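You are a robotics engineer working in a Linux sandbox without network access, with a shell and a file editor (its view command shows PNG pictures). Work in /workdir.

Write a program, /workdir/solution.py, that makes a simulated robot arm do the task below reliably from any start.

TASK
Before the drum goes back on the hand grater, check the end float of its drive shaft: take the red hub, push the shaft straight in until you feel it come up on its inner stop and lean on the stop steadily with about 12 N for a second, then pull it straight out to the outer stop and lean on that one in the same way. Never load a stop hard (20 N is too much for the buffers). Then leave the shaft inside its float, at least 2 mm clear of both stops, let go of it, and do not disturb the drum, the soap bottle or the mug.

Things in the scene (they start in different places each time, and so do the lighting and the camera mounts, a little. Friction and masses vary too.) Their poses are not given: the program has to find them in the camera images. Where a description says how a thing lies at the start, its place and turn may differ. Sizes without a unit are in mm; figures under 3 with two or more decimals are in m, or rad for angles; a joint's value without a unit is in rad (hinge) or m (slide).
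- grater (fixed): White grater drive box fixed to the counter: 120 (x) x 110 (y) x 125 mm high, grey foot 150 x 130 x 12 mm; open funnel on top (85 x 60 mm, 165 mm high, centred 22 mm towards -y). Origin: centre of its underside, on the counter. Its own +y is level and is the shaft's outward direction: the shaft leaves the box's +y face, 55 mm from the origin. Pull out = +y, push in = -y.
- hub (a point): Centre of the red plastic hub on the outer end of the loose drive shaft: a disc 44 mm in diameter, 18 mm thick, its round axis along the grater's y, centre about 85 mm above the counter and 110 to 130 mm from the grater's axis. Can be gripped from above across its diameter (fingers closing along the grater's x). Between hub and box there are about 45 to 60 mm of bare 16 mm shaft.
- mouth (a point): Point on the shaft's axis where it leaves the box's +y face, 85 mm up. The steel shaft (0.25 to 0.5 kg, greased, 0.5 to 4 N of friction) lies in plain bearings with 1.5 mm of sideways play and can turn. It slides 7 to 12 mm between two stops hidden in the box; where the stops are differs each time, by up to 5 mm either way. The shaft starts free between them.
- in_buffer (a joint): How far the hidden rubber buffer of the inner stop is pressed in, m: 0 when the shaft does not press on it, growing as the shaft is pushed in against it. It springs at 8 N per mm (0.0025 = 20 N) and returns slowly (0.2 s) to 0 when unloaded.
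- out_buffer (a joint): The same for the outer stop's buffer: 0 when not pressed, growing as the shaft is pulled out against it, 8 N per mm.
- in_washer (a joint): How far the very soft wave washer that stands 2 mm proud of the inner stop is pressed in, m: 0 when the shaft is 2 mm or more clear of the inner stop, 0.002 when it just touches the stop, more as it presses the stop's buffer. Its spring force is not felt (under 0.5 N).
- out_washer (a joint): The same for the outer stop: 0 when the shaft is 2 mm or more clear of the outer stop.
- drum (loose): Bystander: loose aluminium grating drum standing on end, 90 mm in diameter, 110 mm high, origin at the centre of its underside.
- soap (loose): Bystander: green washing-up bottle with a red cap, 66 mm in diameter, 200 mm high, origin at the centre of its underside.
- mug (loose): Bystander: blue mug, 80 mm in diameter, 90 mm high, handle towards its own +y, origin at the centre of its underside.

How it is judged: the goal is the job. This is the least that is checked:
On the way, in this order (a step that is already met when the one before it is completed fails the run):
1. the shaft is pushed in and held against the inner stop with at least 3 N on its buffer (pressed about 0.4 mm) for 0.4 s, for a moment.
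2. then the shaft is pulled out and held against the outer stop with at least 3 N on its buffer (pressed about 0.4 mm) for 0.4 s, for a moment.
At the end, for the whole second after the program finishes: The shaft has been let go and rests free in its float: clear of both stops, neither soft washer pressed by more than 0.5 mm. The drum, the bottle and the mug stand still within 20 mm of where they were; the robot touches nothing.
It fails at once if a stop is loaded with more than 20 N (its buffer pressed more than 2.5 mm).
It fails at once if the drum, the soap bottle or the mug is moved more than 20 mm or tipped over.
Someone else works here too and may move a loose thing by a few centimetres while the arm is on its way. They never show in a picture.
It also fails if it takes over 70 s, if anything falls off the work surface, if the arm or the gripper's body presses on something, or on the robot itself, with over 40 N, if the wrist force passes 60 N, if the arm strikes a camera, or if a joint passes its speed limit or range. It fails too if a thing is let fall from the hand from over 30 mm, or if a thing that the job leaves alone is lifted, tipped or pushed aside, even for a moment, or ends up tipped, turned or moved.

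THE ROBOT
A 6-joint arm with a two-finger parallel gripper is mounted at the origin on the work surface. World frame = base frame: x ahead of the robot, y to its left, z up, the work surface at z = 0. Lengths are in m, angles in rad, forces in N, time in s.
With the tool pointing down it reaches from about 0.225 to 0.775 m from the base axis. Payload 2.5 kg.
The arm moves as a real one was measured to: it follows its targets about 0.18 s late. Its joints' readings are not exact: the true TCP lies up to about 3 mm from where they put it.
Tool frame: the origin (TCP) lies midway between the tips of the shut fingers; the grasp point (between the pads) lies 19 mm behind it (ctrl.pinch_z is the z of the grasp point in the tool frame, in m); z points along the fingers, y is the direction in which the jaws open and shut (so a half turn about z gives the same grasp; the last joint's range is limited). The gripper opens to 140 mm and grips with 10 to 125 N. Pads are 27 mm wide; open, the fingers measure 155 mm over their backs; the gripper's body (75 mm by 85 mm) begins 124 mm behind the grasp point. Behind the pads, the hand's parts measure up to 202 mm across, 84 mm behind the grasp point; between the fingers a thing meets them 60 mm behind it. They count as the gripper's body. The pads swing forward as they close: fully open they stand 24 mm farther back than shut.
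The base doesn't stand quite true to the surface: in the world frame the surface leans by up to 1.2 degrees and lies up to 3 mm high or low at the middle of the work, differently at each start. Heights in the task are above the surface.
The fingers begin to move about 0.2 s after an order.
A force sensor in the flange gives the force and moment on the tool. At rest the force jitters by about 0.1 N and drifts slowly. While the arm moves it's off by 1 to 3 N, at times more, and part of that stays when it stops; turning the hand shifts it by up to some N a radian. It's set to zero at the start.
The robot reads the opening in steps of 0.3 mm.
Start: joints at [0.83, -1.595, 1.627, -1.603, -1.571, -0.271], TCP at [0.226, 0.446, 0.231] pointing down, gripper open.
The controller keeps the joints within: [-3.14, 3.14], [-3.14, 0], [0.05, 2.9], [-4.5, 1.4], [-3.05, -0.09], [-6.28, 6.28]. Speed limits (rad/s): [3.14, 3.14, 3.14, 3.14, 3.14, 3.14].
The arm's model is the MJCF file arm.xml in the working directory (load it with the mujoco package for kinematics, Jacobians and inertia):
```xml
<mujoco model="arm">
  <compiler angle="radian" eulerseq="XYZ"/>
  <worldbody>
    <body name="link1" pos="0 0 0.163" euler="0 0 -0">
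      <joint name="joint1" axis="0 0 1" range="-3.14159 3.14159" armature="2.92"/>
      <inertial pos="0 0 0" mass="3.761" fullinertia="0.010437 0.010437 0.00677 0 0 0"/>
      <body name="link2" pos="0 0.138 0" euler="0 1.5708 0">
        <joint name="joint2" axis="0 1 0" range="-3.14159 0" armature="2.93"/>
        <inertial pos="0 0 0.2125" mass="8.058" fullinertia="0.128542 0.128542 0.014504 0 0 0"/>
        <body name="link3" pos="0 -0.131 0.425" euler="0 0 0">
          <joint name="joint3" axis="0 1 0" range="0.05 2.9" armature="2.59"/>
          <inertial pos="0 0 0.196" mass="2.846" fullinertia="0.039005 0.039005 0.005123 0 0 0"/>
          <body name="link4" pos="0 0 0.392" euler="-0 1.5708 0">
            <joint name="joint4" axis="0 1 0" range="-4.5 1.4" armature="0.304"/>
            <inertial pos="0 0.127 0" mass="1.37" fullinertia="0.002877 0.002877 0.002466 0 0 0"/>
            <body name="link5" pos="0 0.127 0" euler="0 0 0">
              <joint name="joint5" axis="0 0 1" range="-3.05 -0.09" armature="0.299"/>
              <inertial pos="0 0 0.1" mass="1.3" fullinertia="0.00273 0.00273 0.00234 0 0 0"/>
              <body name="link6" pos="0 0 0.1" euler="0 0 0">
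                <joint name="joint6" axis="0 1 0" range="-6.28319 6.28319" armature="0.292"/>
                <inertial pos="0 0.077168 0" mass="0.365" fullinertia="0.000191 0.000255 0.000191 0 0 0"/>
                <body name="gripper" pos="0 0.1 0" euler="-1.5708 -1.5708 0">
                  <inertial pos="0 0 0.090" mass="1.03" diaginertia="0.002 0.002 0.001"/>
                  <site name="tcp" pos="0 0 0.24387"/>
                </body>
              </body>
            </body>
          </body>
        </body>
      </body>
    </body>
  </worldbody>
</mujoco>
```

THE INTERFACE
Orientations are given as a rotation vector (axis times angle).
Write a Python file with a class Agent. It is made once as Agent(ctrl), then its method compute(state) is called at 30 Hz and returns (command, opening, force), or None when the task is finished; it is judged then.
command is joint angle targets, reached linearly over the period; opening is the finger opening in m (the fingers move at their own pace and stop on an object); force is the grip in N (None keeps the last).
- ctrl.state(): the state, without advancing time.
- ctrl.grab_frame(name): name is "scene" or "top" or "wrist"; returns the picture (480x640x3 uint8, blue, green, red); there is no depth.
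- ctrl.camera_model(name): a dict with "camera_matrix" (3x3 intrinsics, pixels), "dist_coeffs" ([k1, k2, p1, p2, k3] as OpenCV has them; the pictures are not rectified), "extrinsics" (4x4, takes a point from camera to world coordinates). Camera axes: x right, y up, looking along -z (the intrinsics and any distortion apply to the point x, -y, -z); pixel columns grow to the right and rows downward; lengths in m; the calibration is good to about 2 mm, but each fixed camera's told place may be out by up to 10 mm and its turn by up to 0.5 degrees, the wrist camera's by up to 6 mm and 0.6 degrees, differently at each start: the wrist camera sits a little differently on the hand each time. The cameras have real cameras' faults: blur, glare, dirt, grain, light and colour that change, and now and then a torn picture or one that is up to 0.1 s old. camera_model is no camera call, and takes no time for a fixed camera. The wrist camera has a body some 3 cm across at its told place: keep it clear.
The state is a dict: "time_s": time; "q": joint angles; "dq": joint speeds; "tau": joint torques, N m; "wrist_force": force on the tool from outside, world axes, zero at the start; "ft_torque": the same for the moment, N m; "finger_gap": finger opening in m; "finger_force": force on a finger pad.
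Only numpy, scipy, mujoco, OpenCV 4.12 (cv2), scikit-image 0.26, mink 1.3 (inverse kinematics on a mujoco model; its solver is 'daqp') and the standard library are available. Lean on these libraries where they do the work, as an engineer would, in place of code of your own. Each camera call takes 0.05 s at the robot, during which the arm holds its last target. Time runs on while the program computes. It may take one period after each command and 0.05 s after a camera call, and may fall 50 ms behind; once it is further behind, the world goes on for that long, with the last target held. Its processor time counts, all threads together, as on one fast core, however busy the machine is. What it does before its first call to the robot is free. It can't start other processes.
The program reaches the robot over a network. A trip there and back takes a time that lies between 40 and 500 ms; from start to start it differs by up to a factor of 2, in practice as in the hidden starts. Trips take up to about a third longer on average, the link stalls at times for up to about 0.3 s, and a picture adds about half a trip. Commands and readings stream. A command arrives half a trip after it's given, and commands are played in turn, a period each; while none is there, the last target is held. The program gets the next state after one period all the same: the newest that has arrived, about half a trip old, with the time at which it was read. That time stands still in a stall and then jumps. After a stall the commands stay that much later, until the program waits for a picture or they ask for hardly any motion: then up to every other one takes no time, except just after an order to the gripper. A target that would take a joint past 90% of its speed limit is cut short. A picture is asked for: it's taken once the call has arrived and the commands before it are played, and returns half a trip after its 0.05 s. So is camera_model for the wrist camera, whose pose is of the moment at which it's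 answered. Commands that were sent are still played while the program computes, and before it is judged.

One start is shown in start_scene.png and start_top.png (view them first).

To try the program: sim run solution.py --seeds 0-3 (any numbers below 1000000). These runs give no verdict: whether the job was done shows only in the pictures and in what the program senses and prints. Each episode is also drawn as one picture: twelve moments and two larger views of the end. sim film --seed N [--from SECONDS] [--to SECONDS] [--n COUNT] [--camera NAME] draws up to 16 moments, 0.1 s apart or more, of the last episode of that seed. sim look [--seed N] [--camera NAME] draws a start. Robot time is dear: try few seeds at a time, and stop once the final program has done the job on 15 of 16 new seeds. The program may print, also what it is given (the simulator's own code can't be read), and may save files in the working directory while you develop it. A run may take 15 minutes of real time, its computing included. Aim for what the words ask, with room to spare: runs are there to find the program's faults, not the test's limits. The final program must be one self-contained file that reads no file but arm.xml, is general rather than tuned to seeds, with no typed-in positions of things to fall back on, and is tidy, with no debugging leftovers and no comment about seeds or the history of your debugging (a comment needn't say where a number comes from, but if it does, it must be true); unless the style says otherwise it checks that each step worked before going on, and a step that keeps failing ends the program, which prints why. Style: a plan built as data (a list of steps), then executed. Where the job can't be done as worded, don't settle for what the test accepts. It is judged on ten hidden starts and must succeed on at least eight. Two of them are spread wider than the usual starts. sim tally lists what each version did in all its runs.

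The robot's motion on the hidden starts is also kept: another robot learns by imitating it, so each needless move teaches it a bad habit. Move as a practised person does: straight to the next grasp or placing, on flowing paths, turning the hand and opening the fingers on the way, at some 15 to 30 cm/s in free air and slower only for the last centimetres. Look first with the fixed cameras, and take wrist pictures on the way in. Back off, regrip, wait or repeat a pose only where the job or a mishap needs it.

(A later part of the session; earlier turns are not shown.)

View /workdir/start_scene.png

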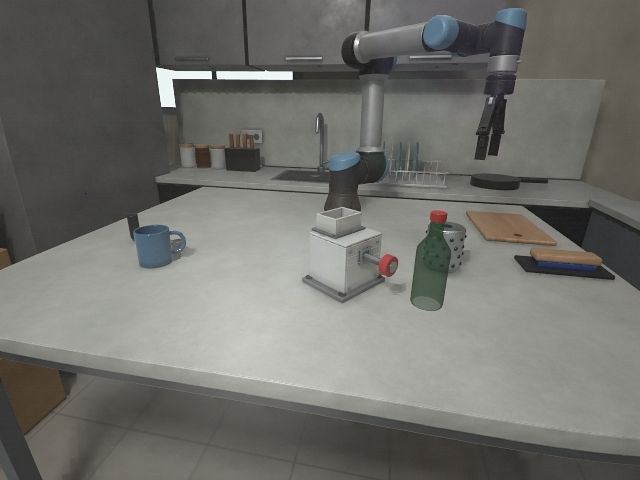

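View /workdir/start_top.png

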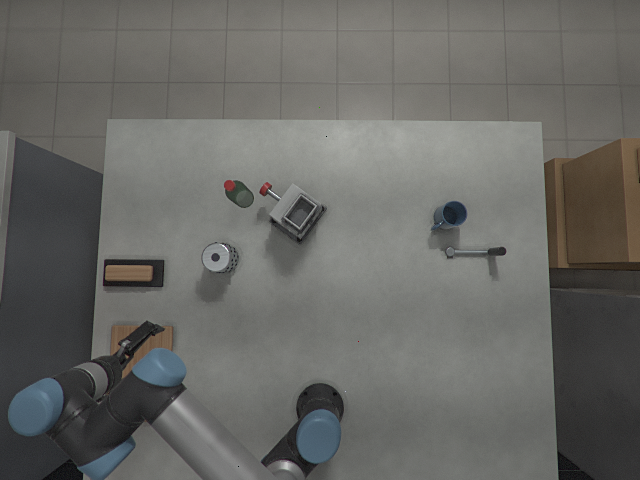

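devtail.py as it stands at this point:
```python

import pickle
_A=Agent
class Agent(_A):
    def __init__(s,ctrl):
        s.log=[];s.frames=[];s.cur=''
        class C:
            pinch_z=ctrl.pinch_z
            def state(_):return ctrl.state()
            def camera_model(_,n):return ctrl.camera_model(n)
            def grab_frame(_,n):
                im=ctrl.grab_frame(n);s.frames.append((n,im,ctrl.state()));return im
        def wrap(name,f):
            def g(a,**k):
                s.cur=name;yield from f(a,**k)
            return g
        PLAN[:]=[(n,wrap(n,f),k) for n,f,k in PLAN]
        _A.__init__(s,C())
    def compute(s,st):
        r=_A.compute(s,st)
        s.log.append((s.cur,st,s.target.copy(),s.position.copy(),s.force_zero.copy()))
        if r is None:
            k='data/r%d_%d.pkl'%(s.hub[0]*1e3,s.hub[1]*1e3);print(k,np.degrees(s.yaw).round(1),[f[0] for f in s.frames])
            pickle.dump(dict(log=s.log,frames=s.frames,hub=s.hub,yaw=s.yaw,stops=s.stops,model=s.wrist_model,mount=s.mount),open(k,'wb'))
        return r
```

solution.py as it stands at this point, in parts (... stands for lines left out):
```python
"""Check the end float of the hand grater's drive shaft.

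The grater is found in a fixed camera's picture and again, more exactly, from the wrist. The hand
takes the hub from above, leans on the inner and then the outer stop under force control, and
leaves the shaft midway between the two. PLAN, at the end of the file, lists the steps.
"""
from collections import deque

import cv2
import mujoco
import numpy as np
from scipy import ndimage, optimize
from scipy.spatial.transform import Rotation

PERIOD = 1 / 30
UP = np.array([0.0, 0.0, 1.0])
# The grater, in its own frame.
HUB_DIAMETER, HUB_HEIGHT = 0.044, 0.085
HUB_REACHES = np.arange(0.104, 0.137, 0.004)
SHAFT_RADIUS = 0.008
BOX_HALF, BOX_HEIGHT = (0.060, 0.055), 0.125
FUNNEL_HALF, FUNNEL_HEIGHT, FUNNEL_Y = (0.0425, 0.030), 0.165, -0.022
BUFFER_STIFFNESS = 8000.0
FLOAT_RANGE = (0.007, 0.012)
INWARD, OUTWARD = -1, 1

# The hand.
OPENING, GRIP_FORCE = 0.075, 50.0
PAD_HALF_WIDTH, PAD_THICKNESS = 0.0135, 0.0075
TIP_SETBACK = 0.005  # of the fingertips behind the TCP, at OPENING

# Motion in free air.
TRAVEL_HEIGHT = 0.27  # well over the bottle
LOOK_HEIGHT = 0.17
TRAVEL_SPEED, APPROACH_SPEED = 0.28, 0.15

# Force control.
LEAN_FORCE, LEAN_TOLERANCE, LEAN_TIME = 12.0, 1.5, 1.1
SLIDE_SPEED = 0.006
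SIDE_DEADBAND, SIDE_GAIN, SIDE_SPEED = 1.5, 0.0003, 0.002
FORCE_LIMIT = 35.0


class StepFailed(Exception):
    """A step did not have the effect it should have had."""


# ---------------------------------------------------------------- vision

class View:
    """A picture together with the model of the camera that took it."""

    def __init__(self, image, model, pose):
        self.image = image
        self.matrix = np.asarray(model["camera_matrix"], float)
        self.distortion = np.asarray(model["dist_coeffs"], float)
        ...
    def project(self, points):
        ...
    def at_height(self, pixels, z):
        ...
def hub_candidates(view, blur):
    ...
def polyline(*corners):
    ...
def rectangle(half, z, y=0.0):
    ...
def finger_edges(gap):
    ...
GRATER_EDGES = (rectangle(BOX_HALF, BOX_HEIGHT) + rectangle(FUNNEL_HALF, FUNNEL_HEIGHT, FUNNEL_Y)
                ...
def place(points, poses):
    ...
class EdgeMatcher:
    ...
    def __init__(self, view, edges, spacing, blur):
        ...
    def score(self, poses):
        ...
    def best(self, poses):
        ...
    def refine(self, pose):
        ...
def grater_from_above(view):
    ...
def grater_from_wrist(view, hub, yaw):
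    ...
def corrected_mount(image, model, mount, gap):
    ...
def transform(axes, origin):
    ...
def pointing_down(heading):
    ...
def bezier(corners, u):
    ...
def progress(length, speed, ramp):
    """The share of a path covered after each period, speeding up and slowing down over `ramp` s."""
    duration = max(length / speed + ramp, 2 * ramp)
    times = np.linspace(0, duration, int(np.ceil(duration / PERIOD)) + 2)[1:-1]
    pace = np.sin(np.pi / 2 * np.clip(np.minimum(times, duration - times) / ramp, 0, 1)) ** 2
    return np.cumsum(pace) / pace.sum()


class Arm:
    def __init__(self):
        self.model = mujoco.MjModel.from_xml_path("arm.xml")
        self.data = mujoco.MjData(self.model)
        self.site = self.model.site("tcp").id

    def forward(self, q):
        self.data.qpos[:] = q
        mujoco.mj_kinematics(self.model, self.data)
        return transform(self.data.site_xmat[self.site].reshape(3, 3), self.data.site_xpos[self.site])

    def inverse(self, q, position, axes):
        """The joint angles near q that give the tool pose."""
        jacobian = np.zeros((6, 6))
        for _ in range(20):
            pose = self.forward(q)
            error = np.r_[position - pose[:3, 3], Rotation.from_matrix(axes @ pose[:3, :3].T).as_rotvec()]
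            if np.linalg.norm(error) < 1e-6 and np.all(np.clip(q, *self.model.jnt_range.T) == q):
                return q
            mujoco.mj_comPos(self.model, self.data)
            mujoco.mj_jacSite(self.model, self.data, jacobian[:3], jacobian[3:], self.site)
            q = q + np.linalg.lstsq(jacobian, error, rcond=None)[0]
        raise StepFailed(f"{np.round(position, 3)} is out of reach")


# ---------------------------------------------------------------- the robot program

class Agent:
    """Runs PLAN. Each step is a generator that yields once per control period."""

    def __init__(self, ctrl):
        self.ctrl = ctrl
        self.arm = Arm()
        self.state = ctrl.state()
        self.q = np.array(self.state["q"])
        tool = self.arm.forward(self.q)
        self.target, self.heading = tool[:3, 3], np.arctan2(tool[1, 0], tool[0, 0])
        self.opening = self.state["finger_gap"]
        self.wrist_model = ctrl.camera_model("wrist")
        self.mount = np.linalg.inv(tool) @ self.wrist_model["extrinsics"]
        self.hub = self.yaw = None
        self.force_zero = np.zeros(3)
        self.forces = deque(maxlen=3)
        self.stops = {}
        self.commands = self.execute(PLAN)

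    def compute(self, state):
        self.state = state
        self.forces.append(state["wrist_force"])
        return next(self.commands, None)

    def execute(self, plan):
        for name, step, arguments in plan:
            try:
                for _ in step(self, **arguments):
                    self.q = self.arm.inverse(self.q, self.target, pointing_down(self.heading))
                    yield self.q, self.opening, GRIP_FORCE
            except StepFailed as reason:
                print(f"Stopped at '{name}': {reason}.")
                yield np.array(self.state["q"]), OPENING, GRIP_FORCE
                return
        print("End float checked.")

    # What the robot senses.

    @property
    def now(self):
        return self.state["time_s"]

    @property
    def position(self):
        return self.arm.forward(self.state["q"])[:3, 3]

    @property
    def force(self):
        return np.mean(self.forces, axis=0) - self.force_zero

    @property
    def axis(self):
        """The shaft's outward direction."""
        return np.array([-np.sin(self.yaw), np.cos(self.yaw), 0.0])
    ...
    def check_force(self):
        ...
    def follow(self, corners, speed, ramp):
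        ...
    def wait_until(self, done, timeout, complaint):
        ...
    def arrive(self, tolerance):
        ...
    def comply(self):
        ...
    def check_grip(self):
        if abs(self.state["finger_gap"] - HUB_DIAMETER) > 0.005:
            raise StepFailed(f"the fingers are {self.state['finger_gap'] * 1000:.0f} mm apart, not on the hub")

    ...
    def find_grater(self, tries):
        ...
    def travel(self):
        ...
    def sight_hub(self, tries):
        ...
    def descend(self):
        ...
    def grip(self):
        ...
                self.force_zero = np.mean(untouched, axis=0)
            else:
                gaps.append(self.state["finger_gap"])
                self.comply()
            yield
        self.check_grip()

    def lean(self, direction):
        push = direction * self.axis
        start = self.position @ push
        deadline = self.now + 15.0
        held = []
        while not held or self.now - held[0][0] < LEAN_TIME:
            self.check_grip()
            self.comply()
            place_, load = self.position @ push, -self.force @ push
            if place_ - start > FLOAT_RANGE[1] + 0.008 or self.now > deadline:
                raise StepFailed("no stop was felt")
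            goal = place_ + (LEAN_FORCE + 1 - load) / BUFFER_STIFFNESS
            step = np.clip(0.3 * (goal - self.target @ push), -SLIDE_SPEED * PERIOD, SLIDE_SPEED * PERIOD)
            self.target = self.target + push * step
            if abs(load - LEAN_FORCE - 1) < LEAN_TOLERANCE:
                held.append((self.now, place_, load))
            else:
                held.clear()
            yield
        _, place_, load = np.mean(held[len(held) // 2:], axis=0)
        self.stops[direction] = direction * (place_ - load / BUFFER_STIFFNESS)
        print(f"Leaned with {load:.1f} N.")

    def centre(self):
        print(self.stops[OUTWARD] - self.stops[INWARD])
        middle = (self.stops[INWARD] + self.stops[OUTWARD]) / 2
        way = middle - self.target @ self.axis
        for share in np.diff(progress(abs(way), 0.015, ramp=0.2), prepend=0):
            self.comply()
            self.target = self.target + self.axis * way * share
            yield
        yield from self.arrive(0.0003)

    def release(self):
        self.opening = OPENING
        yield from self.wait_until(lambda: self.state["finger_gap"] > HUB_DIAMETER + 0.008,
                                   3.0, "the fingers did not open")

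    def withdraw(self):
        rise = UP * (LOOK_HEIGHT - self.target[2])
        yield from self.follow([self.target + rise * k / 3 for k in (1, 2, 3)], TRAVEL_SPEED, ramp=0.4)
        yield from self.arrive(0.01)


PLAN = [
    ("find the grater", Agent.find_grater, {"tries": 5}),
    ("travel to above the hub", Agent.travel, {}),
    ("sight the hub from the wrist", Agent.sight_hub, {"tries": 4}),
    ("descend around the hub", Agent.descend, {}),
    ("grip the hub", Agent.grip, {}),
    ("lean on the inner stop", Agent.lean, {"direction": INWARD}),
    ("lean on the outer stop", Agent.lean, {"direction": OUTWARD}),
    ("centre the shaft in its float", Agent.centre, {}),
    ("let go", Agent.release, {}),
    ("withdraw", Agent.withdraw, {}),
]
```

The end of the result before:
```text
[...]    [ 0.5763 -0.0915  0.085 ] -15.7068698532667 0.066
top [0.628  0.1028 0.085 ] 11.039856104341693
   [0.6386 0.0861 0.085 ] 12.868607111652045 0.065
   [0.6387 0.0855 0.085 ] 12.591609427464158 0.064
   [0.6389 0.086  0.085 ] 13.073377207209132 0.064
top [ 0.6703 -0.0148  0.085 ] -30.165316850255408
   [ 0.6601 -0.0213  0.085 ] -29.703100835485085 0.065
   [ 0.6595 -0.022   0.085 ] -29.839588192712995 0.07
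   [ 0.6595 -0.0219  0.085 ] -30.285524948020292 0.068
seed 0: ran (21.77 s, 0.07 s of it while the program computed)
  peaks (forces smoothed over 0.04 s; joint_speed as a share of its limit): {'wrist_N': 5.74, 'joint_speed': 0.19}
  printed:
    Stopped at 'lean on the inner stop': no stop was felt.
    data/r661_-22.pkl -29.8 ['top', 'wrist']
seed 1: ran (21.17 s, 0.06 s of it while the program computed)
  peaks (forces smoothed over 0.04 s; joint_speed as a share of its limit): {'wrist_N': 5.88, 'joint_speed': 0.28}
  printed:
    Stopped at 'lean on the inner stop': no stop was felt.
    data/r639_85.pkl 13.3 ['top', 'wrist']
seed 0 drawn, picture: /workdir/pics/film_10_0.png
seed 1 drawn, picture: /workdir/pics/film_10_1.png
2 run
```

```bash
cd /workdir; cat > lg.py <<'E'
import pickle,sys,numpy as np
np.set_printoptions(precision=2,suppress=True,linewidth=170,floatmode='fixed')
D=pickle.load(open(sys.argv[1],'rb'));y=D['yaw'];R=np.array([[np.cos(y),np.sin(y),0],[-np.sin(y),np.cos(y),0],[0,0,1]])
n=int(sys.argv[2]);T=float(sys.argv[3]) if len(sys.argv)>3 else 99
for c,s,t,p,z in D['log'][::n]:
    if c[:4] in('find','trav') or s['time_s']>T:continue
    print(c[:4]+c[12:15],'%.2f'%s['time_s'],R@(t-D['hub'])*1e3,R@(p-D['hub'])*1e3,R@(s['wrist_force']-z),R@s['ft_torque'],'%.1f %.0f'%(s['finger_gap']*1e3,s['finger_force']))
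E
python3 lg.py data/r661_-22.pkl 4 13; python3 lg.py data/r639_85.pkl 15
```

View /workdir/pics/film_10_0.png

```text
descnd  3.23 [ 3.10 11.08 84.91] [ -3.89  13.22 102.43] [ 1.40 -1.02  0.14] [-0.05 -0.11 -0.00] 74.9 0
descnd  3.53 [ 2.64  9.41 80.77] [ 2.80 11.18 85.84] [-0.20  0.68 -0.12] [-0.01  0.01 -0.00] 74.9 0
descnd  3.67 [ 1.41  5.03 67.46] [ 3.02 10.95 84.75] [-0.04  0.26  0.15] [ 0.04 -0.00 -0.02] 74.9 0
descnd  3.80 [ 0.48  1.71 49.06] [ 2.72  9.36 80.50] [0.58 0.23 1.09] [ 0.02 -0.01  0.00] 74.9 0
descnd  3.93 [ 0.13  0.46 30.24] [ 1.87  5.99 69.40] [-0.81  0.30 -0.33] [-0.00  0.00 -0.01] 74.9 0
descnd  4.07 [ 0.02  0.09 11.39] [ 1.03  2.85 52.99] [ 0.31 -0.16  1.70] [-0.02 -0.01 -0.00] 74.9 0
descnd  4.20 [ 0.00  0.01 -6.93] [ 0.54  1.12 34.74] [ 0.98 -0.14  1.12] [-0.01 -0.02 -0.00] 74.9 0
descnd  4.33 [  0.00   0.00 -18.70] [ 0.33  0.40 16.04] [-0.42 -0.21  0.20] [-0.00 -0.01 -0.00] 74.9 0
descnd  4.47 [  0.00   0.00 -21.30] [ 0.17  0.13 -1.84] [-0.29  0.79 -0.87] [ 0.01  0.01 -0.00] 74.9 0
descnd  4.60 [  0.00   0.00 -21.30] [ -0.06  -0.01 -14.45] [ 0.22  0.67 -0.41] [ 0.00 -0.01  0.00] 74.9 0
grip 4.73 [  0.00   0.00 -21.30] [ -0.08  -0.03 -19.57] [ 0.23 -0.08  0.52] [ 0.01  0.00 -0.01] 74.9 0
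grip 4.87 [  0.00   0.00 -21.30] [ -0.03  -0.00 -20.90] [ 0.00 -0.05  0.21] [-0.01  0.00 -0.01] 74.9 0
grip 5.00 [  0.00   0.00 -21.30] [ -0.02   0.00 -21.22] [-0.16 -0.03 -0.04] [-0.00 -0.02 -0.01] 58.9 0
grip 5.13 [  0.01  -0.00 -21.29] [  0.03  -0.02 -21.22] [-0.53 -0.53  0.94] [-0.10  0.13 -0.03] 41.4 52
grip 5.27 [  0.01  -0.00 -21.29] [  0.02  -0.01 -21.23] [-0.24 -0.29  1.01] [-0.08  0.13 -0.04] 41.4 52
leaninn 5.40 [  0.01  -0.80 -21.29] [  0.02  -0.01 -21.22] [-0.64 -0.20  0.72] [-0.07  0.13 -0.03] 41.4 52
leaninn 5.53 [  0.01  -1.43 -21.29] [  0.01  -0.07 -21.23] [-0.31  0.62  0.75] [ 0.23  0.12 -0.03] 41.4 52
leaninn 5.67 [  0.01  -1.76 -21.29] [  0.05  -0.49 -21.17] [0.07 1.12 1.36] [ 0.32  0.01 -0.00] 41.4 52
leaninn 5.80 [  0.01  -2.26 -21.29] [  0.05  -1.07 -21.17] [-0.04  1.24  0.79] [ 0.34 -0.00  0.00] 41.4 52
leaninn 5.93 [  0.01  -2.69 -21.29] [  0.06  -1.47 -21.15] [0.09 1.72 0.81] [ 0.36 -0.01  0.01] 41.4 52
leaninn 6.07 [  0.01  -3.12 -21.29] [  0.06  -1.95 -21.16] [-0.01  1.60  1.19] [ 0.38  0.01 -0.00] 41.4 52
leaninn 6.20 [  0.01  -3.54 -21.29] [  0.05  -2.36 -21.16] [0.07 2.18 0.93] [ 0.54  0.01 -0.01] 41.4 52
leaninn 6.33 [  0.01  -3.76 -21.29] [  0.02  -2.58 -21.15] [0.21 3.35 0.57] [ 0.96 -0.01  0.02] 41.4 52
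leaninn 6.47 [  0.01  -3.87 -21.29] [ -0.00  -2.83 -21.12] [-0.11  4.45  0.78] [ 1.33 -0.02  0.02] 41.4 52
leaninn 6.60 [  0.01  -3.93 -21.29] [ -0.03  -2.96 -21.12] [0.13 5.10 0.66] [ 1.52 -0.00  0.04] 41.4 52
leaninn 6.73 [  0.01  -3.97 -21.29] [ -0.03  -3.05 -21.11] [0.22 5.65 0.77] [ 1.65 -0.00  0.03] 41.4 52
leaninn 6.87 [  0.01  -3.98 -21.29] [ -0.05  -3.08 -21.12] [-0.16  5.81  0.36] [1.71 0.01 0.05] 41.4 52
leaninn 7.00 [  0.01  -3.99 -21.29] [ -0.06  -3.10 -21.12] [-0.33  6.33  0.50] [1.76 0.00 0.03] 41.4 52
leaninn 7.13 [  0.01  -3.99 -21.29] [ -0.06  -3.12 -21.11] [-0.27  5.92  0.30] [1.77 0.01 0.03] 41.4 52
leaninn 7.27 [  0.01  -3.99 -21.29] [ -0.05  -3.13 -21.11] [-0.49  5.94  0.34] [ 1.78 -0.00  0.04] 41.4 52
leaninn 7.40 [  0.01  -3.98 -21.29] [ -0.06  -3.11 -21.11] [-0.02  6.02  0.54] [1.79 0.00 0.03] 41.4 52
leaninn 7.53 [  0.01  -4.00 -21.29] [ -0.06  -3.13 -21.11] [-0.16  6.12  0.40] [1.78 0.01 0.04] 41.4 52
leaninn 7.67 [  0.01  -3.99 -21.29] [ -0.07  -3.11 -21.11] [-0.10  6.21  0.10] [1.79 0.02 0.03] 41.4 52
leaninn 7.80 [  0.01  -3.98 -21.29] [ -0.05  -3.13 -21.12] [0.01 6.38 0.43] [ 1.78 -0.00  0.02] 41.4 52
leaninn 7.93 [  0.01  -3.98 -21.29] [ -0.07  -3.13 -21.11] [0.10 6.26 0.33] [1.77 0.01 0.02] 41.4 52
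leaninn 8.07 [  0.01  -3.99 -21.29] [ -0.06  -3.12 -21.11] [-0.15  6.06  0.53] [1.78 0.02 0.01] 41.4 52
leaninn 8.20 [  0.01  -3.98 -21.29] [ -0.06  -3.13 -21.11] [0.12 6.13 0.38] [1.77 0.01 0.03] 41.4 52
leaninn 8.33 [  0.01  -3.97 -21.29] [ -0.07  -3.11 -21.10] [0.21 5.87 0.31] [1.77 0.00 0.03] 41.4 52
leaninn 8.47 [  0.01  -3.99 -21.29] [ -0.06  -3.11 -21.10] [-0.24  6.03  0.63] [1.78 0.02 0.04] 41.4 52
leaninn 8.60 [  0.01  -3.97 -21.29] [ -0.06  -3.12 -21.11] [-0.15  6.13  0.67] [1.78 0.02 0.03] 41.4 52
leaninn 8.73 [  0.01  -3.98 -21.29] [ -0.07  -3.11 -21.11] [0.11 6.23 0.55] [1.78 0.01 0.03] 41.4 52
leaninn 8.87 [  0.01  -3.98 -21.29] [ -0.06  -3.12 -21.11] [-0.17  6.08  0.36] [1.77 0.01 0.03] 41.4 52
leaninn 9.00 [  0.01  -3.98 -21.29] [ -0.05  -3.12 -21.11] [-0.16  6.09  0.40] [1.78 0.01 0.03] 41.4 52
leaninn 9.13 [  0.01  -3.97 -21.29] [ -0.06  -3.12 -21.11] [-0.19  6.16  0.51] [1.77 0.02 0.04] 41.4 52
leaninn 9.27 [  0.01  -3.98 -21.29] [ -0.07  -3.12 -21.13] [0.13 6.29 0.63] [1.79 0.03 0.03] 41.4 52
leaninn 9.40 [  0.01  -3.98 -21.29] [ -0.07  -3.12 -21.12] [0.19 6.13 0.43] [1.78 0.02 0.00] 41.4 52
leaninn 9.53 [  0.01  -3.98 -21.29] [ -0.06  -3.11 -21.11] [0.16 6.05 0.25] [1.79 0.01 0.02] 41.4 52
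leaninn 9.67 [  0.01  -3.98 -21.29] [ -0.06  -3.11 -21.10] [-0.35  5.76  0.41] [1.76 0.01 0.03] 41.4 52
leaninn 9.80 [  0.01  -3.99 -21.29] [ -0.06  -3.13 -21.12] [-0.17  6.28  0.31] [1.77 0.02 0.03] 41.4 52
leaninn 9.93 [  0.01  -3.99 -21.29] [ -0.07  -3.11 -21.12] [-0.34  6.03  0.38] [1.76 0.01 0.01] 41.4 52
leaninn 10.07 [  0.01  -3.99 -21.29] [ -0.05  -3.13 -21.11] [0.06 5.83 0.73] [1.78 0.03 0.03] 41.4 52
leaninn 10.20 [  0.01  -4.01 -21.29] [ -0.06  -3.14 -21.11] [0.02 5.88 0.60] [ 1.78 -0.00  0.04] 41.4 52
leaninn 10.33 [  0.01  -4.00 -21.29] [ -0.06  -3.13 -21.10] [-0.03  6.19  0.36] [1.78 0.01 0.03] 41.4 52
leaninn 10.47 [  0.01  -4.00 -21.29] [ -0.08  -3.13 -21.11] [0.06 6.39 0.82] [1.81 0.01 0.05] 41.4 52
leaninn 10.60 [  0.01  -4.00 -21.29] [ -0.05  -3.15 -21.11] [0.22 6.38 0.91] [1.80 0.00 0.03] 41.4 52
leaninn 10.73 [  0.01  -3.99 -21.29] [ -0.06  -3.13 -21.11] [-0.12  6.00  0.11] [1.80 0.00 0.03] 41.4 52
leaninn 10.87 [  0.01  -3.99 -21.29] [ -0.07  -3.13 -21.11] [0.04 6.20 0.53] [ 1.77 -0.00  0.03] 41.4 52
leaninn 11.00 [  0.01  -3.98 -21.29] [ -0.07  -3.11 -21.10] [0.14 6.31 0.33] [1.78 0.02 0.02] 41.4 52
leaninn 11.13 [  0.01  -3.98 -21.29] [ -0.07  -3.12 -21.11] [0.30 5.85 0.38] [1.77 0.02 0.03] 41.4 52
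leaninn 11.27 [  0.01  -3.98 -21.29] [ -0.07  -3.11 -21.12] [-0.12  6.18  0.54] [1.79 0.02 0.02] 41.4 52
leaninn 11.40 [  0.01  -3.99 -21.29] [ -0.06  -3.13 -21.12] [-0.19  5.91  0.95] [1.77 0.01 0.03] 41.4 52
leaninn 11.53 [  0.01  -3.98 -21.29] [ -0.07  -3.11 -21.11] [-0.23  5.87  1.02] [1.78 0.03 0.04] 41.4 52
leaninn 11.67 [  0.01  -3.99 -21.29] [ -0.07  -3.11 -21.12] [-0.16  5.75  0.66] [1.79 0.02 0.02] 41.4 52
leaninn 11.80 [  0.01  -3.99 -21.29] [ -0.07  -3.12 -21.12] [0.07 6.30 0.73] [1.80 0.01 0.04] 41.4 52
leaninn 11.93 [  0.01  -3.99 -21.29] [ -0.07  -3.12 -21.11] [-0.01  6.12  0.56] [1.79 0.01 0.03] 41.4 52
leaninn 12.07 [  0.01  -3.98 -21.29] [ -0.07  -3.11 -21.12] [0.37 5.94 0.60] [1.79 0.03 0.04] 41.4 52
leaninn 12.20 [  0.01  -3.99 -21.29] [ -0.07  -3.12 -21.11] [0.03 6.21 0.68] [1.80 0.02 0.02] 41.4 52
leaninn 12.33 [  0.01  -3.99 -21.29] [ -0.07  -3.11 -21.11] [0.03 6.37 0.79] [1.79 0.02 0.02] 41.4 52
leaninn 12.47 [  0.01  -3.98 -21.29] [ -0.06  -3.13 -21.10] [-0.19  6.29  0.65] [1.80 0.02 0.05] 41.4 52
leaninn 12.60 [  0.01  -3.97 -21.29] [ -0.07  -3.11 -21.12] [0.31 6.18 0.66] [1.78 0.02 0.04] 41.4 52
leaninn 12.73 [  0.01  -3.98 -21.29] [ -0.06  -3.12 -21.12] [-0.38  6.04  0.48] [1.77 0.03 0.03] 41.4 52
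leaninn 12.87 [  0.01  -3.97 -21.29] [ -0.07  -3.11 -21.11] [-0.14  5.98  0.66] [1.79 0.03 0.03] 41.4 52
leaninn 13.00 [  0.01  -3.98 -21.29] [ -0.08  -3.12 -21.12] [-0.02  6.13  0.45] [1.78 0.03 0.02] 41.4 52
descnd  3.35 [-0.68  1.75 41.23] [-4.55 12.13 73.87] [0.68 1.34 0.52] [ 0.03  0.00 -0.00] 74.9 0
descnd  3.85 [ -0.00   0.00 -19.98] [0.07 0.24 7.71] [ 2.59  2.18 -0.50] [ 0.01 -0.02 -0.03] 74.9 0
grip 4.35 [  0.00   0.00 -21.30] [ -0.03   0.00 -21.00] [-0.27  0.51  0.38] [ 0.02 -0.01 -0.01] 74.9 0
leaninn 4.85 [  0.01  -0.80 -21.29] [  0.11  -0.03 -21.15] [0.25 0.16 0.97] [ 0.00 -0.04 -0.01] 41.4 52
leaninn 5.35 [  0.01  -2.71 -21.28] [  0.12  -1.57 -21.13] [0.10 1.45 1.62] [ 0.40 -0.01 -0.02] 41.4 52
leaninn 5.85 [  0.01  -4.53 -21.24] [  0.13  -3.39 -21.09] [-0.06  1.58  1.73] [ 0.44 -0.01 -0.02] 41.4 52
leaninn 6.35 [  0.00  -5.13 -21.18] [  0.14  -4.20 -21.11] [-0.37  5.32  1.71] [ 1.65 -0.01 -0.08] 41.4 52
leaninn 6.85 [ -0.00  -5.18 -21.13] [  0.12  -4.31 -21.08] [-0.02  6.01  1.76] [ 1.76 -0.04 -0.08] 41.4 52
leaninn 7.35 [ -0.00  -5.19 -21.12] [  0.12  -4.31 -21.06] [-0.14  5.75  1.39] [ 1.79 -0.08 -0.05] 41.4 52
leaninn 7.85 [ -0.00  -5.20 -21.11] [  0.11  -4.31 -21.05] [-0.02  6.08  1.52] [ 1.80 -0.10 -0.06] 41.4 52
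leaninn 8.35 [ -0.00  -5.20 -21.11] [  0.12  -4.32 -21.05] [0.09 5.92 1.44] [ 1.78 -0.09 -0.05] 41.4 52
leaninn 8.85 [ -0.00  -5.20 -21.10] [  0.11  -4.32 -21.05] [0.22 6.11 1.31] [ 1.79 -0.08 -0.05] 41.4 52
leaninn 9.35 [ -0.00  -5.19 -21.10] [  0.11  -4.33 -21.05] [0.04 5.83 1.42] [ 1.78 -0.09 -0.05] 41.4 52
leaninn 9.85 [ -0.00  -5.20 -21.10] [  0.12  -4.31 -21.05] [-0.14  6.09  1.55] [ 1.79 -0.10 -0.04] 41.4 52
leaninn 10.35 [ -0.00  -5.20 -21.10] [  0.12  -4.31 -21.03] [-0.24  5.87  1.57] [ 1.78 -0.11 -0.05] 41.4 52
leaninn 10.85 [ -0.00  -5.19 -21.09] [  0.11  -4.32 -21.06] [0.01 6.04 1.44] [ 1.77 -0.10 -0.05] 41.4 52
leaninn 11.35 [ -0.00  -5.21 -21.09] [  0.11  -4.32 -21.05] [0.33 5.77 1.15] [ 1.78 -0.09 -0.04] 41.4 52
leaninn 11.85 [ -0.00  -5.23 -21.08] [  0.11  -4.34 -21.05] [0.21 5.80 1.48] [ 1.80 -0.11 -0.05] 41.4 52
leaninn 12.35 [ -0.00  -5.23 -21.08] [  0.11  -4.34 -21.03] [0.25 5.70 1.49] [ 1.79 -0.12 -0.07] 41.4 52
leaninn 12.85 [ -0.00  -5.22 -21.08] [  0.10  -4.34 -21.05] [0.43 6.14 1.70] [ 1.80 -0.11 -0.07] 41.4 52
leaninn 13.35 [  0.00  -5.21 -21.07] [  0.11  -4.34 -21.03] [0.37 6.12 1.57] [ 1.82 -0.12 -0.06] 41.4 52
leaninn 13.85 [  0.00  -5.20 -21.07] [  0.11  -4.32 -21.04] [0.15 6.00 1.24] [ 1.80 -0.11 -0.05] 41.4 52
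leaninn 14.35 [  0.00  -5.19 -21.07] [  0.13  -4.30 -21.02] [0.28 5.80 1.42] [ 1.81 -0.11 -0.05] 41.4 52
leaninn 14.85 [  0.00  -5.20 -21.07] [  0.12  -4.30 -21.02] [-0.00  6.00  1.47] [ 1.81 -0.12 -0.04] 41.4 52
leaninn 15.35 [  0.00  -5.18 -21.07] [  0.10  -4.30 -21.03] [0.34 5.98 1.53] [ 1.81 -0.13 -0.05] 41.4 52
leaninn 15.85 [  0.00  -5.18 -21.07] [  0.11  -4.30 -21.04] [0.40 6.04 1.61] [ 1.79 -0.13 -0.04] 41.4 52
leaninn 16.35 [  0.00  -5.18 -21.07] [  0.12  -4.29 -21.03] [0.12 5.85 1.26] [ 1.80 -0.13 -0.04] 41.4 52
leaninn 16.85 [  0.00  -5.15 -21.07] [  0.11  -4.26 -21.03] [-0.04  5.97  1.37] [ 1.80 -0.13 -0.04] 41.4 52
leaninn 17.35 [  0.00  -5.16 -21.07] [  0.11  -4.28 -21.04] [0.14 6.00 1.02] [ 1.79 -0.12 -0.04] 41.4 52
leaninn 17.85 [  0.00  -5.15 -21.07] [  0.12  -4.27 -21.03] [0.31 5.94 1.41] [ 1.81 -0.13 -0.04] 41.4 52
leaninn 18.35 [  0.00  -5.15 -21.07] [  0.12  -4.28 -21.02] [0.38 5.79 1.33] [ 1.80 -0.14 -0.03] 41.4 52
leaninn 18.85 [  0.00  -5.13 -21.07] [  0.11  -4.25 -21.03] [0.51 5.96 1.48] [ 1.78 -0.14 -0.02] 41.4 52
leaninn 19.35 [  0.00  -5.15 -21.07] [  0.12  -4.25 -21.02] [0.14 6.06 1.24] [ 1.78 -0.14 -0.05] 41.4 52
```

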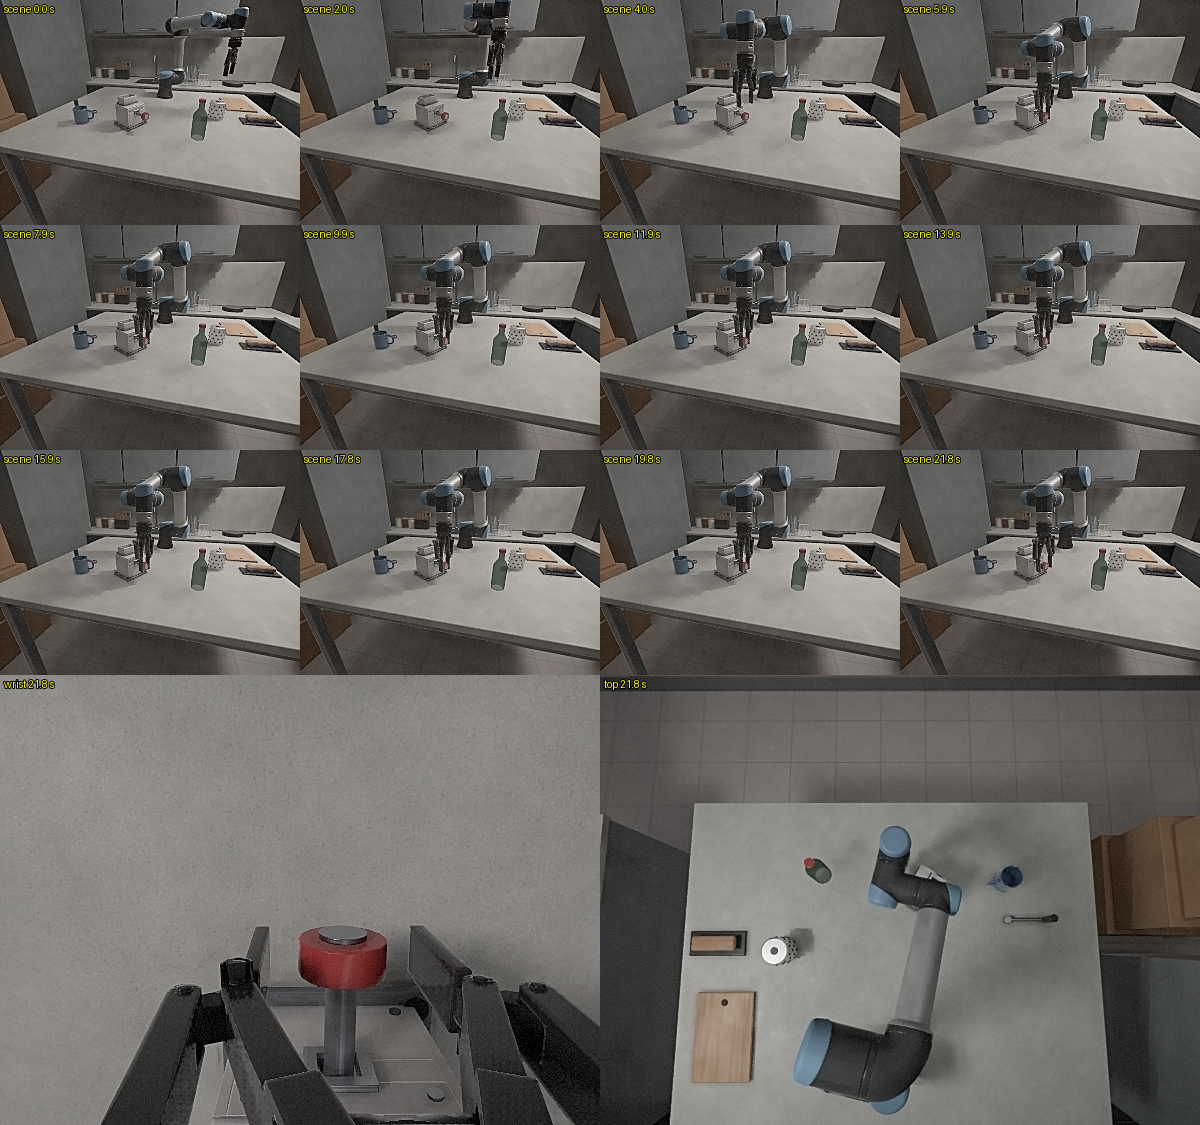

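```bash
cd /workdir; python3 - <<'E'
s=open('solution.py').read()
s=s.replace('from collections import deque\n','from collections import deque, namedtuple\n')
a=s.index('# Force control.');b=s.index('class StepFailed')
s=s[:a]+'''# Force control.
LEAN_FORCE, LEAN_TOLERANCE, LEAN_TIME = 12.0, 1.5, 1.2
ARM_COMPLIANCE = 0.00013  # m/N by which the hand stays behind its target under load
TRIM_GAIN = 0.00015  # m/s per N
SLIDE_SPEED, CENTRING_SPEED = 0.007, 0.015
SIDE_DEADBAND, SIDE_GAIN, SIDE_SPEED = 1.5, 0.0003, 0.002
FORCE_LIMIT = 30.0

ATTEMPTS = 3  # for a step that has a recovery

Step = namedtuple("Step", "name action arguments recovery", defaults=({}, ()))


'''+s[b:]
s=s.replace('FLOAT_RANGE = (0.007, 0.012)\n','MAX_FLOAT, MAX_FRICTION = 0.012, 4.5\nCLEARANCE = 0.002\n')
s=s.replace('        self.stops = {}\n','        self.friction = MAX_FRICTION / 2\n        self.stops = {}\n')
a=s.index('    def execute');b=s.index('    # What the robot senses')
s=s[:a]+'''    def execute(self, plan):
        try:
            for step in plan:
                yield from self.attempt(step)
            print("End float checked.")
        except StepFailed as reason:
            print(f"Stopped at {reason}.")
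            yield np.array(self.state["q"]), OPENING, GRIP_FORCE

    def attempt(self, step):
        """The commands of a step, with its recovery steps between one try and the next."""
        for tries_left in reversed(range(ATTEMPTS if step.recovery else 1)):
            try:
                for _ in step.action(self, **step.arguments):
                    self.q = self.arm.inverse(self.q, self.target, pointing_down(self.heading))
                    yield self.q, self.opening, GRIP_FORCE
                return
            except StepFailed as reason:
                if not tries_left:
                    raise StepFailed(f"'{step.name}': {reason}") from None
                print(f"Trying '{step.name}' again: {reason}.")
            for remedy in step.recovery:
                yield from self.attempt(remedy)

'''+s[b:]
a=s.index('    def lean');b=s.index('    def release')
s=s[:a]+'''    def lean(self, direction):
        """Slide the shaft up to a stop and hold LEAN_FORCE on it, over and above the shaft's friction.

        The target leads the measured position only by the travel that would give the wanted force
        if the stop were met right now, so late readings or commands cannot overload the buffer.
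        """
        push = direction * self.axis
        start = direction * self.stops[-direction] if self.stops else self.position @ push
        deadline = self.now + 15.0
        trace, held, trim = [], [], 0.0
        while not held or self.now - held[0][0] < LEAN_TIME:
            self.check_grip()
            self.comply()
            travel, load = self.position @ push, -self.force @ push
            if travel - start > MAX_FLOAT + 0.007:
                raise StepFailed("no stop was felt within the shaft's float")
            if self.now > deadline:
                raise StepFailed(f"the force did not settle, last {load:.1f} N")

            trace.append((travel, load))
            contact = travel - max(load - self.friction, 0.0) / BUFFER_STIFFNESS
            sliding = [force for where, force in trace if start + 0.0004 < where < contact - 0.0003]
            if len(sliding) >= 3:
                self.friction = np.clip(np.median(sliding), 0.0, MAX_FRICTION)

            wanted = LEAN_FORCE + self.friction
            error = wanted - load
            lead = error / BUFFER_STIFFNESS + wanted * ARM_COMPLIANCE + trim
            to_go = travel + lead - self.target @ push
            if error < LEAN_FORCE / 2 and abs(to_go) < 0.0002:
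                trim += TRIM_GAIN * error * PERIOD
            self.target = self.target + push * np.clip(0.3 * to_go, -SLIDE_SPEED * PERIOD, SLIDE_SPEED * PERIOD)

            if abs(error) < LEAN_TOLERANCE:
                held.append((self.now, contact, load - self.friction))
            else:
                held.clear()
            yield
        _, contact, on_stop = np.mean(held[len(held) // 2:], axis=0)
        self.stops[direction] = direction * contact
        print(f"Leaned on the stop with {on_stop:.1f} N, plus {self.friction:.1f} N of friction.")

    def centre(self):
        end_float = self.stops[OUTWARD] - self.stops[INWARD]
        print(f"The end float is {end_float * 1000:.1f} mm.")
        if end_float < 2 * CLEARANCE + 0.001:
            raise StepFailed("the stops felt are too close together, so the shaft may be jammed")
        middle = (self.stops[INWARD] + self.stops[OUTWARD]) / 2
        way = middle - self.target @ self.axis
        way += np.sign(way) * self.friction * ARM_COMPLIANCE
        for share in np.diff(progress(abs(way), CENTRING_SPEED, ramp=0.2), prepend=0):
            self.check_grip()
            self.comply()
            self.target = self.target + self.axis * way * share
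            yield
        yield from self.wait_until(lambda: abs(self.position @ self.axis - middle) < 0.0005,
                                   3.0, "the shaft did not come to the middle of its float")

'''+s[b:]
s=s.replace("HUB_DIAMETER) > 0.005","HUB_DIAMETER) > 0.007")
a=s.index('PLAN = [')
s=s[:a]+'''SIGHT = Step("sight the hub from the wrist", Agent.sight_hub, {"tries": 5})
DESCEND = Step("descend around the hub", Agent.descend)
RELEASE = Step("let go", Agent.release)
WITHDRAW = Step("withdraw", Agent.withdraw)

PLAN = [
    Step("find the grater", Agent.find_grater, {"tries": 5}),
    Step("travel to above the hub", Agent.travel),
    SIGHT,
    DESCEND,
    Step("grip the hub", Agent.grip, recovery=(RELEASE, WITHDRAW, SIGHT, DESCEND)),
    Step("lean on the inner stop", Agent.lean, {"direction": INWARD}),
    Step("lean on the outer stop", Agent.lean, {"direction": OUTWARD}),
    Step("centre the shaft in its float", Agent.centre),
    RELEASE,
    WITHDRAW,
]
'''
open('solution.py','w').write(s)
d=open('devtail.py').read()
d=d.replace("PLAN[:]=[(n,wrap(n,f),k) for n,f,k in PLAN]","PLAN[:]=[p._replace(action=wrap(p.name,p.action)) for p in PLAN]")
d=d.replace("yield from f(a,**k)","yield from f(a,**k)\n                if SNAP and name[:4] in('grip','lean','let ','cent'):\n                    if name=='let go':\n                        for _ in range(15):yield\n                    s.ctrl.grab_frame('wrist')").replace("import pickle","import pickle\nSNAP=True")
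open('devtail.py','w').write(d)
E
rm data/r*; cat solution.py devtail.py > dev.py; sim run dev.py --seeds 1-3; for f in $(ls data/r* | head -1); do python3 lg.py $f 4; done
```

```text
seed 1: ran (16.42 s, 0.06 s of it while the program computed)
  peaks (forces smoothed over 0.04 s; joint_speed as a share of its limit): {'wrist_N': 13.04, 'joint_speed': 0.28}
  printed:
    Leaned on the stop with 11.6 N, plus 1.5 N of friction.
    Leaned on the stop with 11.9 N, plus 1.3 N of friction.
    The end float is 10.9 mm.
    End float checked.
    data/r639_85.pkl 13.3 ['top', 'wrist', 'wrist', 'wrist', 'wrist', 'wrist', 'wrist']
seed 2: ran (15.89 s, 0.05 s of it while the program computed)
  peaks (forces smoothed over 0.04 s; joint_speed as a share of its limit): {'wrist_N': 13.86, 'joint_speed': 0.24}
  printed:
    Leaned on the stop with 12.4 N, plus 1.4 N of friction.
    Leaned on the stop with 12.7 N, plus 1.6 N of friction.
    The end float is 9.2 mm.
    End float checked.
    data/r473_-122.pkl -19.4 ['top', 'wrist', 'wrist', 'wrist', 'wrist', 'wrist', 'wrist']
seed 3: ran (17.3 s, 0.06 s of it while the program computed)
  peaks (forces smoothed over 0.04 s; joint_speed as a share of its limit): {'wrist_N': 13.26, 'joint_speed': 0.23}
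  printed:
    Leaned on the stop with 11.8 N, plus 1.3 N of friction.
    Leaned on the stop with 12.3 N, plus 1.5 N of friction.
    The end float is 11.8 mm.
    End float checked.
    data/r577_-92.pkl -15.1 ['top', 'wrist', 'wrist', 'wrist', 'wrist', 'wrist', 'wrist']
seed 1 drawn, picture: /workdir/pics/film_13_1.png
seed 2 drawn, picture: /workdir/pics/film_13_2.png
seed 3 drawn, picture: /workdir/pics/film_13_3.png
3 run
descnd  3.28 [ 4.91  3.53 83.69] [ 4.68  4.19 87.03] [ 0.44 -0.08 -0.18] [-0.02 -0.01  0.01] 74.9 0
descnd  3.42 [ 3.25  2.34 74.10] [ 5.03  3.78 85.28] [ 0.55 -0.13  0.65] [-0.02 -0.01 -0.01] 74.9 0
descnd  3.56 [ 1.24  0.89 56.18] [ 4.66  3.30 81.98] [0.55 0.37 0.86] [-0.01 -0.03 -0.00] 74.9 0
descnd  3.69 [ 0.35  0.25 36.91] [ 3.29  2.13 71.65] [ 0.23 -0.45  1.48] [-0.02  0.01  0.02] 74.9 0
descnd  3.83 [ 0.07  0.05 17.60] [ 1.74  1.01 55.22] [-0.10  0.22  0.90] [-0.02  0.00  0.02] 74.9 0
descnd  3.95 [ 0.01  0.01 -1.62] [ 0.90  0.37 37.80] [0.58 0.52 0.94] [-0.02 -0.01 -0.00] 74.9 0
descnd  4.09 [  0.00   0.00 -16.41] [ 0.48  0.07 17.48] [ 1.01 -0.45  0.14] [ 0.01 -0.01 -0.00] 74.9 0
descnd  4.22 [  0.00   0.00 -21.20] [ 0.24 -0.02 -0.93] [ 0.17  0.42 -0.05] [-0.01 -0.00 -0.00] 74.9 0
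descnd  4.36 [  0.00   0.00 -21.30] [ -0.04   0.01 -14.02] [-0.30 -0.39 -0.49] [-0.00 -0.01  0.01] 74.9 0
grip 4.49 [  0.00   0.00 -21.30] [ -0.06   0.01 -19.39] [0.06 0.57 0.18] [-0.01 -0.01  0.01] 74.9 0
grip 4.62 [  0.00   0.00 -21.30] [ -0.03  -0.00 -20.85] [ 0.31 -0.17  0.01] [-0.02 -0.03 -0.01] 74.9 0
grip 4.76 [  0.00   0.00 -21.30] [ -0.01   0.00 -21.20] [ 0.09 -0.09 -0.21] [-0.02 -0.01  0.03] 58.9 0
grip 4.89 [  0.03  -0.00 -21.28] [ -0.01  -0.00 -21.25] [-0.55 -0.08  1.03] [ 0.02  0.21 -0.04] 41.1 51
grip 5.03 [  0.03  -0.00 -21.28] [  0.01   0.00 -21.23] [-0.34 -0.04  1.23] [-0.01  0.22 -0.04] 41.1 51
leaninn 5.30 [  0.03  -0.93 -21.28] [  0.01  -0.00 -21.24] [-0.84  0.35  1.04] [ 0.01  0.26 -0.06] 41.1 51
leaninn 5.43 [  0.03  -1.87 -21.28] [  0.03  -0.16 -21.22] [-0.60  1.61  1.56] [ 0.36  0.12 -0.03] 41.1 51
leaninn 5.56 [  0.03  -2.80 -21.28] [  0.10  -0.81 -21.20] [-0.65  1.50  1.50] [0.39 0.01 0.02] 41.1 51
leaninn 5.70 [  0.03  -3.73 -21.28] [  0.12  -1.73 -21.19] [0.05 1.41 1.45] [ 0.39  0.02 -0.01] 41.1 51
leaninn 5.83 [  0.03  -4.67 -21.27] [  0.10  -2.54 -21.20] [-0.29  3.18  1.78] [ 0.97  0.04 -0.00] 41.1 51
leaninn 5.97 [  0.02  -5.45 -21.26] [  0.07  -3.06 -21.22] [-0.88  6.28  2.05] [1.99 0.13 0.01] 41.1 51
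leaninn 6.10 [  0.01  -5.73 -21.23] [  0.04  -3.56 -21.22] [-0.96  9.70  2.40] [2.95 0.23 0.01] 41.1 52
leaninn 6.23 [ -0.01  -5.91 -21.18] [ -0.00  -3.93 -21.24] [-0.82 11.35  2.45] [3.56 0.28 0.03] 41.1 52
leaninn 6.37 [ -0.02  -6.06 -21.15] [ -0.03  -4.13 -21.21] [-0.73 12.36  2.43] [3.85 0.29 0.03] 41.1 52
leaninn 6.50 [ -0.03  -6.18 -21.11] [ -0.06  -4.26 -21.20] [-0.88 12.45  1.75] [4.03 0.24 0.02] 41.1 52
leaninn 6.63 [ -0.04  -6.25 -21.09] [ -0.09  -4.34 -21.18] [-0.92 13.21  1.68] [4.17 0.23 0.05] 41.1 52
leaninn 6.77 [ -0.05  -6.30 -21.08] [ -0.12  -4.42 -21.17] [-0.55 13.56  1.39] [4.26 0.23 0.06] 41.1 51
leaninn 6.90 [ -0.05  -6.32 -21.07] [ -0.12  -4.47 -21.16] [-0.68 13.67  1.48] [4.30 0.22 0.06] 41.1 51
leaninn 7.03 [ -0.05  -6.32 -21.06] [ -0.13  -4.49 -21.15] [-0.77 13.90  1.31] [4.36 0.20 0.07] 41.1 51
leaninn 7.17 [ -0.05  -6.34 -21.06] [ -0.15  -4.51 -21.16] [-0.59 13.78  1.22] [4.36 0.19 0.07] 41.1 51
leaninn 7.30 [ -0.05  -6.35 -21.06] [ -0.15  -4.52 -21.14] [-0.57 13.90  1.28] [4.38 0.20 0.06] 41.1 51
leaninn 7.43 [ -0.05  -6.34 -21.06] [ -0.15  -4.53 -21.14] [-0.61 13.76  1.42] [4.38 0.17 0.07] 41.1 51
leanout 7.57 [ -0.06  -6.10 -21.05] [ -0.17  -4.54 -21.15] [-0.81 13.93  1.43] [4.37 0.20 0.06] 41.1 51
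leanout 7.84 [ -0.06  -5.17 -21.05] [ -0.15  -4.49 -21.14] [-1.05 13.46  1.03] [4.35 0.19 0.06] 41.1 51
leanout 7.97 [ -0.06  -4.23 -21.05] [ -0.15  -4.34 -21.13] [-0.40 11.22  1.07] [3.55 0.16 0.09] 41.1 51
leanout 8.11 [ -0.06  -3.30 -21.05] [ -0.13  -3.94 -21.10] [-0.28  8.41  0.85] [2.61 0.10 0.09] 41.1 51
leanout 8.24 [ -0.06  -2.37 -21.05] [ -0.11  -3.41 -21.09] [-0.53  5.33 -0.09] [1.67 0.04 0.07] 41.1 51
leanout 8.38 [ -0.06  -1.43 -21.05] [ -0.07  -2.88 -21.07] [-0.37  2.17 -0.58] [ 0.70 -0.04  0.05] 41.1 51
leanout 8.51 [ -0.06  -0.50 -21.05] [  0.00  -2.35 -21.00] [ 0.07 -1.08 -0.36] [-0.21 -0.03 -0.00] 41.1 51
leanout 8.64 [ -0.06   0.43 -21.05] [ -0.00  -1.59 -20.99] [ 0.41 -1.95 -0.07] [-0.34 -0.01 -0.01] 41.1 51
leanout 8.78 [ -0.06   1.37 -21.05] [ -0.00  -0.66 -20.99] [ 0.15 -1.76 -0.12] [-0.36  0.01  0.00] 41.1 51
leanout 8.91 [ -0.06   2.30 -21.05] [  0.01   0.27 -21.00] [ 0.04 -1.41 -0.13] [-0.35 -0.00  0.01] 41.1 51
leanout 9.04 [ -0.06   3.23 -21.05] [  0.00   1.20 -20.99] [ 0.25 -1.70 -0.18] [-0.35  0.02 -0.01] 41.1 51
leanout 9.18 [ -0.06   4.17 -21.05] [ -0.00   2.15 -20.99] [ 0.05 -1.55 -0.45] [-0.36  0.00 -0.01] 41.1 51
leanout 9.30 [ -0.06   5.10 -21.05] [ -0.01   3.03 -21.00] [ 0.07 -1.82 -0.50] [-0.37  0.00 -0.02] 41.1 51
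leanout 9.44 [ -0.06   6.03 -21.05] [ -0.01   4.02 -21.00] [ 0.11 -1.68 -0.09] [-0.36 -0.00 -0.00] 41.1 51
leanout 9.57 [ -0.06   6.97 -21.05] [ -0.01   4.94 -21.00] [-0.17 -2.22 -0.27] [-0.38 -0.01  0.00] 41.1 51
leanout 9.71 [ -0.06   7.90 -21.05] [ -0.02   5.78 -21.00] [ 0.06 -3.44 -0.17] [-0.90 -0.01  0.02] 41.1 51
leanout 9.84 [ -0.06   8.72 -21.05] [ -0.02   6.30 -20.98] [-0.42 -6.58 -0.38] [-1.89  0.06  0.06] 41.1 51
leanout 9.97 [ -0.06   9.04 -21.05] [ -0.01   6.84 -20.96] [-0.08 -9.66 -0.81] [-2.84  0.13  0.10] 41.1 51
leanout 10.11 [ -0.06   9.26 -21.05] [ -0.02   7.23 -20.97] [ -0.67 -11.33  -1.30] [-3.49  0.16  0.13] 41.1 51
leanout 10.23 [ -0.06   9.42 -21.05] [ -0.02   7.44 -20.97] [ -0.82 -12.64  -1.24] [-3.82  0.18  0.13] 41.1 51
leanout 10.38 [ -0.06   9.51 -21.05] [ -0.02   7.60 -20.96] [ -0.95 -13.13  -1.24] [-4.06  0.20  0.13] 41.1 51
leanout 10.51 [ -0.06   9.57 -21.05] [ -0.02   7.70 -20.96] [ -0.60 -13.64  -1.19] [-4.23  0.20  0.13] 41.1 51
leanout 10.64 [ -0.06   9.58 -21.05] [ -0.02   7.74 -20.96] [ -0.76 -13.97  -1.17] [-4.31  0.21  0.14] 41.1 51
leanout 10.78 [ -0.06   9.61 -21.05] [ -0.02   7.78 -20.96] [ -0.78 -13.85  -1.23] [-4.35  0.21  0.16] 41.1 51
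leanout 10.91 [ -0.06   9.60 -21.06] [ -0.02   7.79 -20.96] [ -0.54 -14.51  -1.51] [-4.38  0.22  0.14] 41.1 51
leanout 11.04 [ -0.06   9.59 -21.06] [ -0.02   7.81 -20.96] [ -0.71 -14.04  -1.15] [-4.41  0.21  0.14] 41.1 51
leanout 11.18 [ -0.06   9.57 -21.06] [ -0.03   7.79 -20.97] [ -0.63 -14.44  -1.27] [-4.38  0.23  0.14] 41.1 51
leanout 11.31 [ -0.06   9.53 -21.06] [ -0.02   7.78 -20.96] [ -0.53 -14.41  -0.92] [-4.39  0.22  0.16] 41.1 51
centhaf 11.44 [ -0.06   9.49 -21.06] [ -0.03   7.76 -20.97] [ -0.57 -14.62  -1.46] [-4.38  0.21  0.13] 41.1 51
centhaf 11.71 [ -0.06   8.46 -21.06] [ -0.02   7.73 -20.96] [ -0.46 -14.36  -1.23] [-4.38  0.21  0.14] 41.1 51
centhaf 11.85 [ -0.06   6.62 -21.06] [ -0.03   7.63 -20.97] [ -0.52 -12.21  -0.77] [-3.72  0.24  0.13] 41.1 51
centhaf 11.98 [ -0.06   4.77 -21.06] [ -0.04   7.07 -20.98] [-0.57 -7.52 -0.29] [-2.31  0.18  0.08] 41.1 51
centhaf 12.11 [ -0.06   2.92 -21.06] [ -0.02   6.21 -21.01] [-0.29 -1.97 -0.55] [-0.59  0.09  0.02] 41.1 51
centhaf 12.25 [ -0.06   1.54 -21.06] [ -0.03   4.86 -21.02] [ 0.34  1.14 -0.05] [ 0.33  0.02 -0.02] 41.1 51
centhaf 12.38 [ -0.06   1.41 -21.06] [ -0.02   3.12 -21.01] [-0.12  1.06  0.33] [0.34 0.01 0.01] 41.1 51
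let  12.52 [ -0.06   1.41 -21.06] [ -0.01   2.01 -21.01] [0.20 0.90 0.01] [0.34 0.02 0.02] 41.1 51
let  12.79 [ -0.06   1.41 -21.06] [ -0.00   1.58 -21.00] [-0.22  0.92  0.14] [0.33 0.01 0.01] 41.1 51
let  12.93 [ -0.06   1.41 -21.06] [ -0.01   1.57 -20.99] [ 0.01  0.52 -0.19] [ 0.19 -0.09  0.02] 42.4 33
let  13.06 [ -0.06   1.41 -21.06] [ -0.05   1.42 -21.04] [ 0.05  0.03 -0.60] [-0.01  0.01 -0.00] 73.4 0
let  13.19 [ -0.06   1.41 -21.06] [ -0.06   1.42 -21.06] [-0.09 -0.10 -0.95] [-0.01  0.01 -0.02] 74.9 0
let  13.32 [ -0.06   1.41 -21.06] [ -0.07   1.42 -21.07] [-0.04 -0.19 -0.67] [ 0.01 -0.00  0.01] 74.9 0
let  13.46 [ -0.06   1.41 -21.06] [ -0.07   1.42 -21.06] [-0.10 -0.13 -0.69] [-0.01 -0.00  0.00] 74.9 0
with 13.73 [ -0.06   1.41 -17.28] [ -0.06   1.39 -21.06] [-0.08  0.30 -0.38] [-0.02 -0.00 -0.01] 74.9 0
with 13.87 [-0.06  1.41  0.71] [ -0.14   1.42 -20.50] [ 0.14 -0.03 -1.44] [-0.00  0.00 -0.00] 74.9 0
with 14.00 [-0.06  1.41 31.97] [ -0.28   1.44 -14.11] [-0.52 -0.96 -2.10] [-0.00  0.02 -0.01] 74.9 0
with 14.13 [-0.06  1.41 63.23] [-0.05  1.40  4.54] [ 0.45  0.64 -0.98] [0.00 0.00 0.01] 74.9 0
with 14.27 [-0.06  1.41 81.22] [ 0.50  1.31 33.11] [-1.19  0.67 -1.32] [-0.00  0.00  0.01] 74.9 0
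with 14.40 [-0.06  1.41 85.00] [ 0.72  1.28 60.64] [ 0.66 -0.80 -1.08] [-0.01 -0.01 -0.01] 74.9 0
with 14.53 [-0.06  1.41 85.00] [ 0.48  1.33 77.24] [-0.88 -0.54 -1.20] [ 0.01  0.01 -0.01] 74.9 0
```

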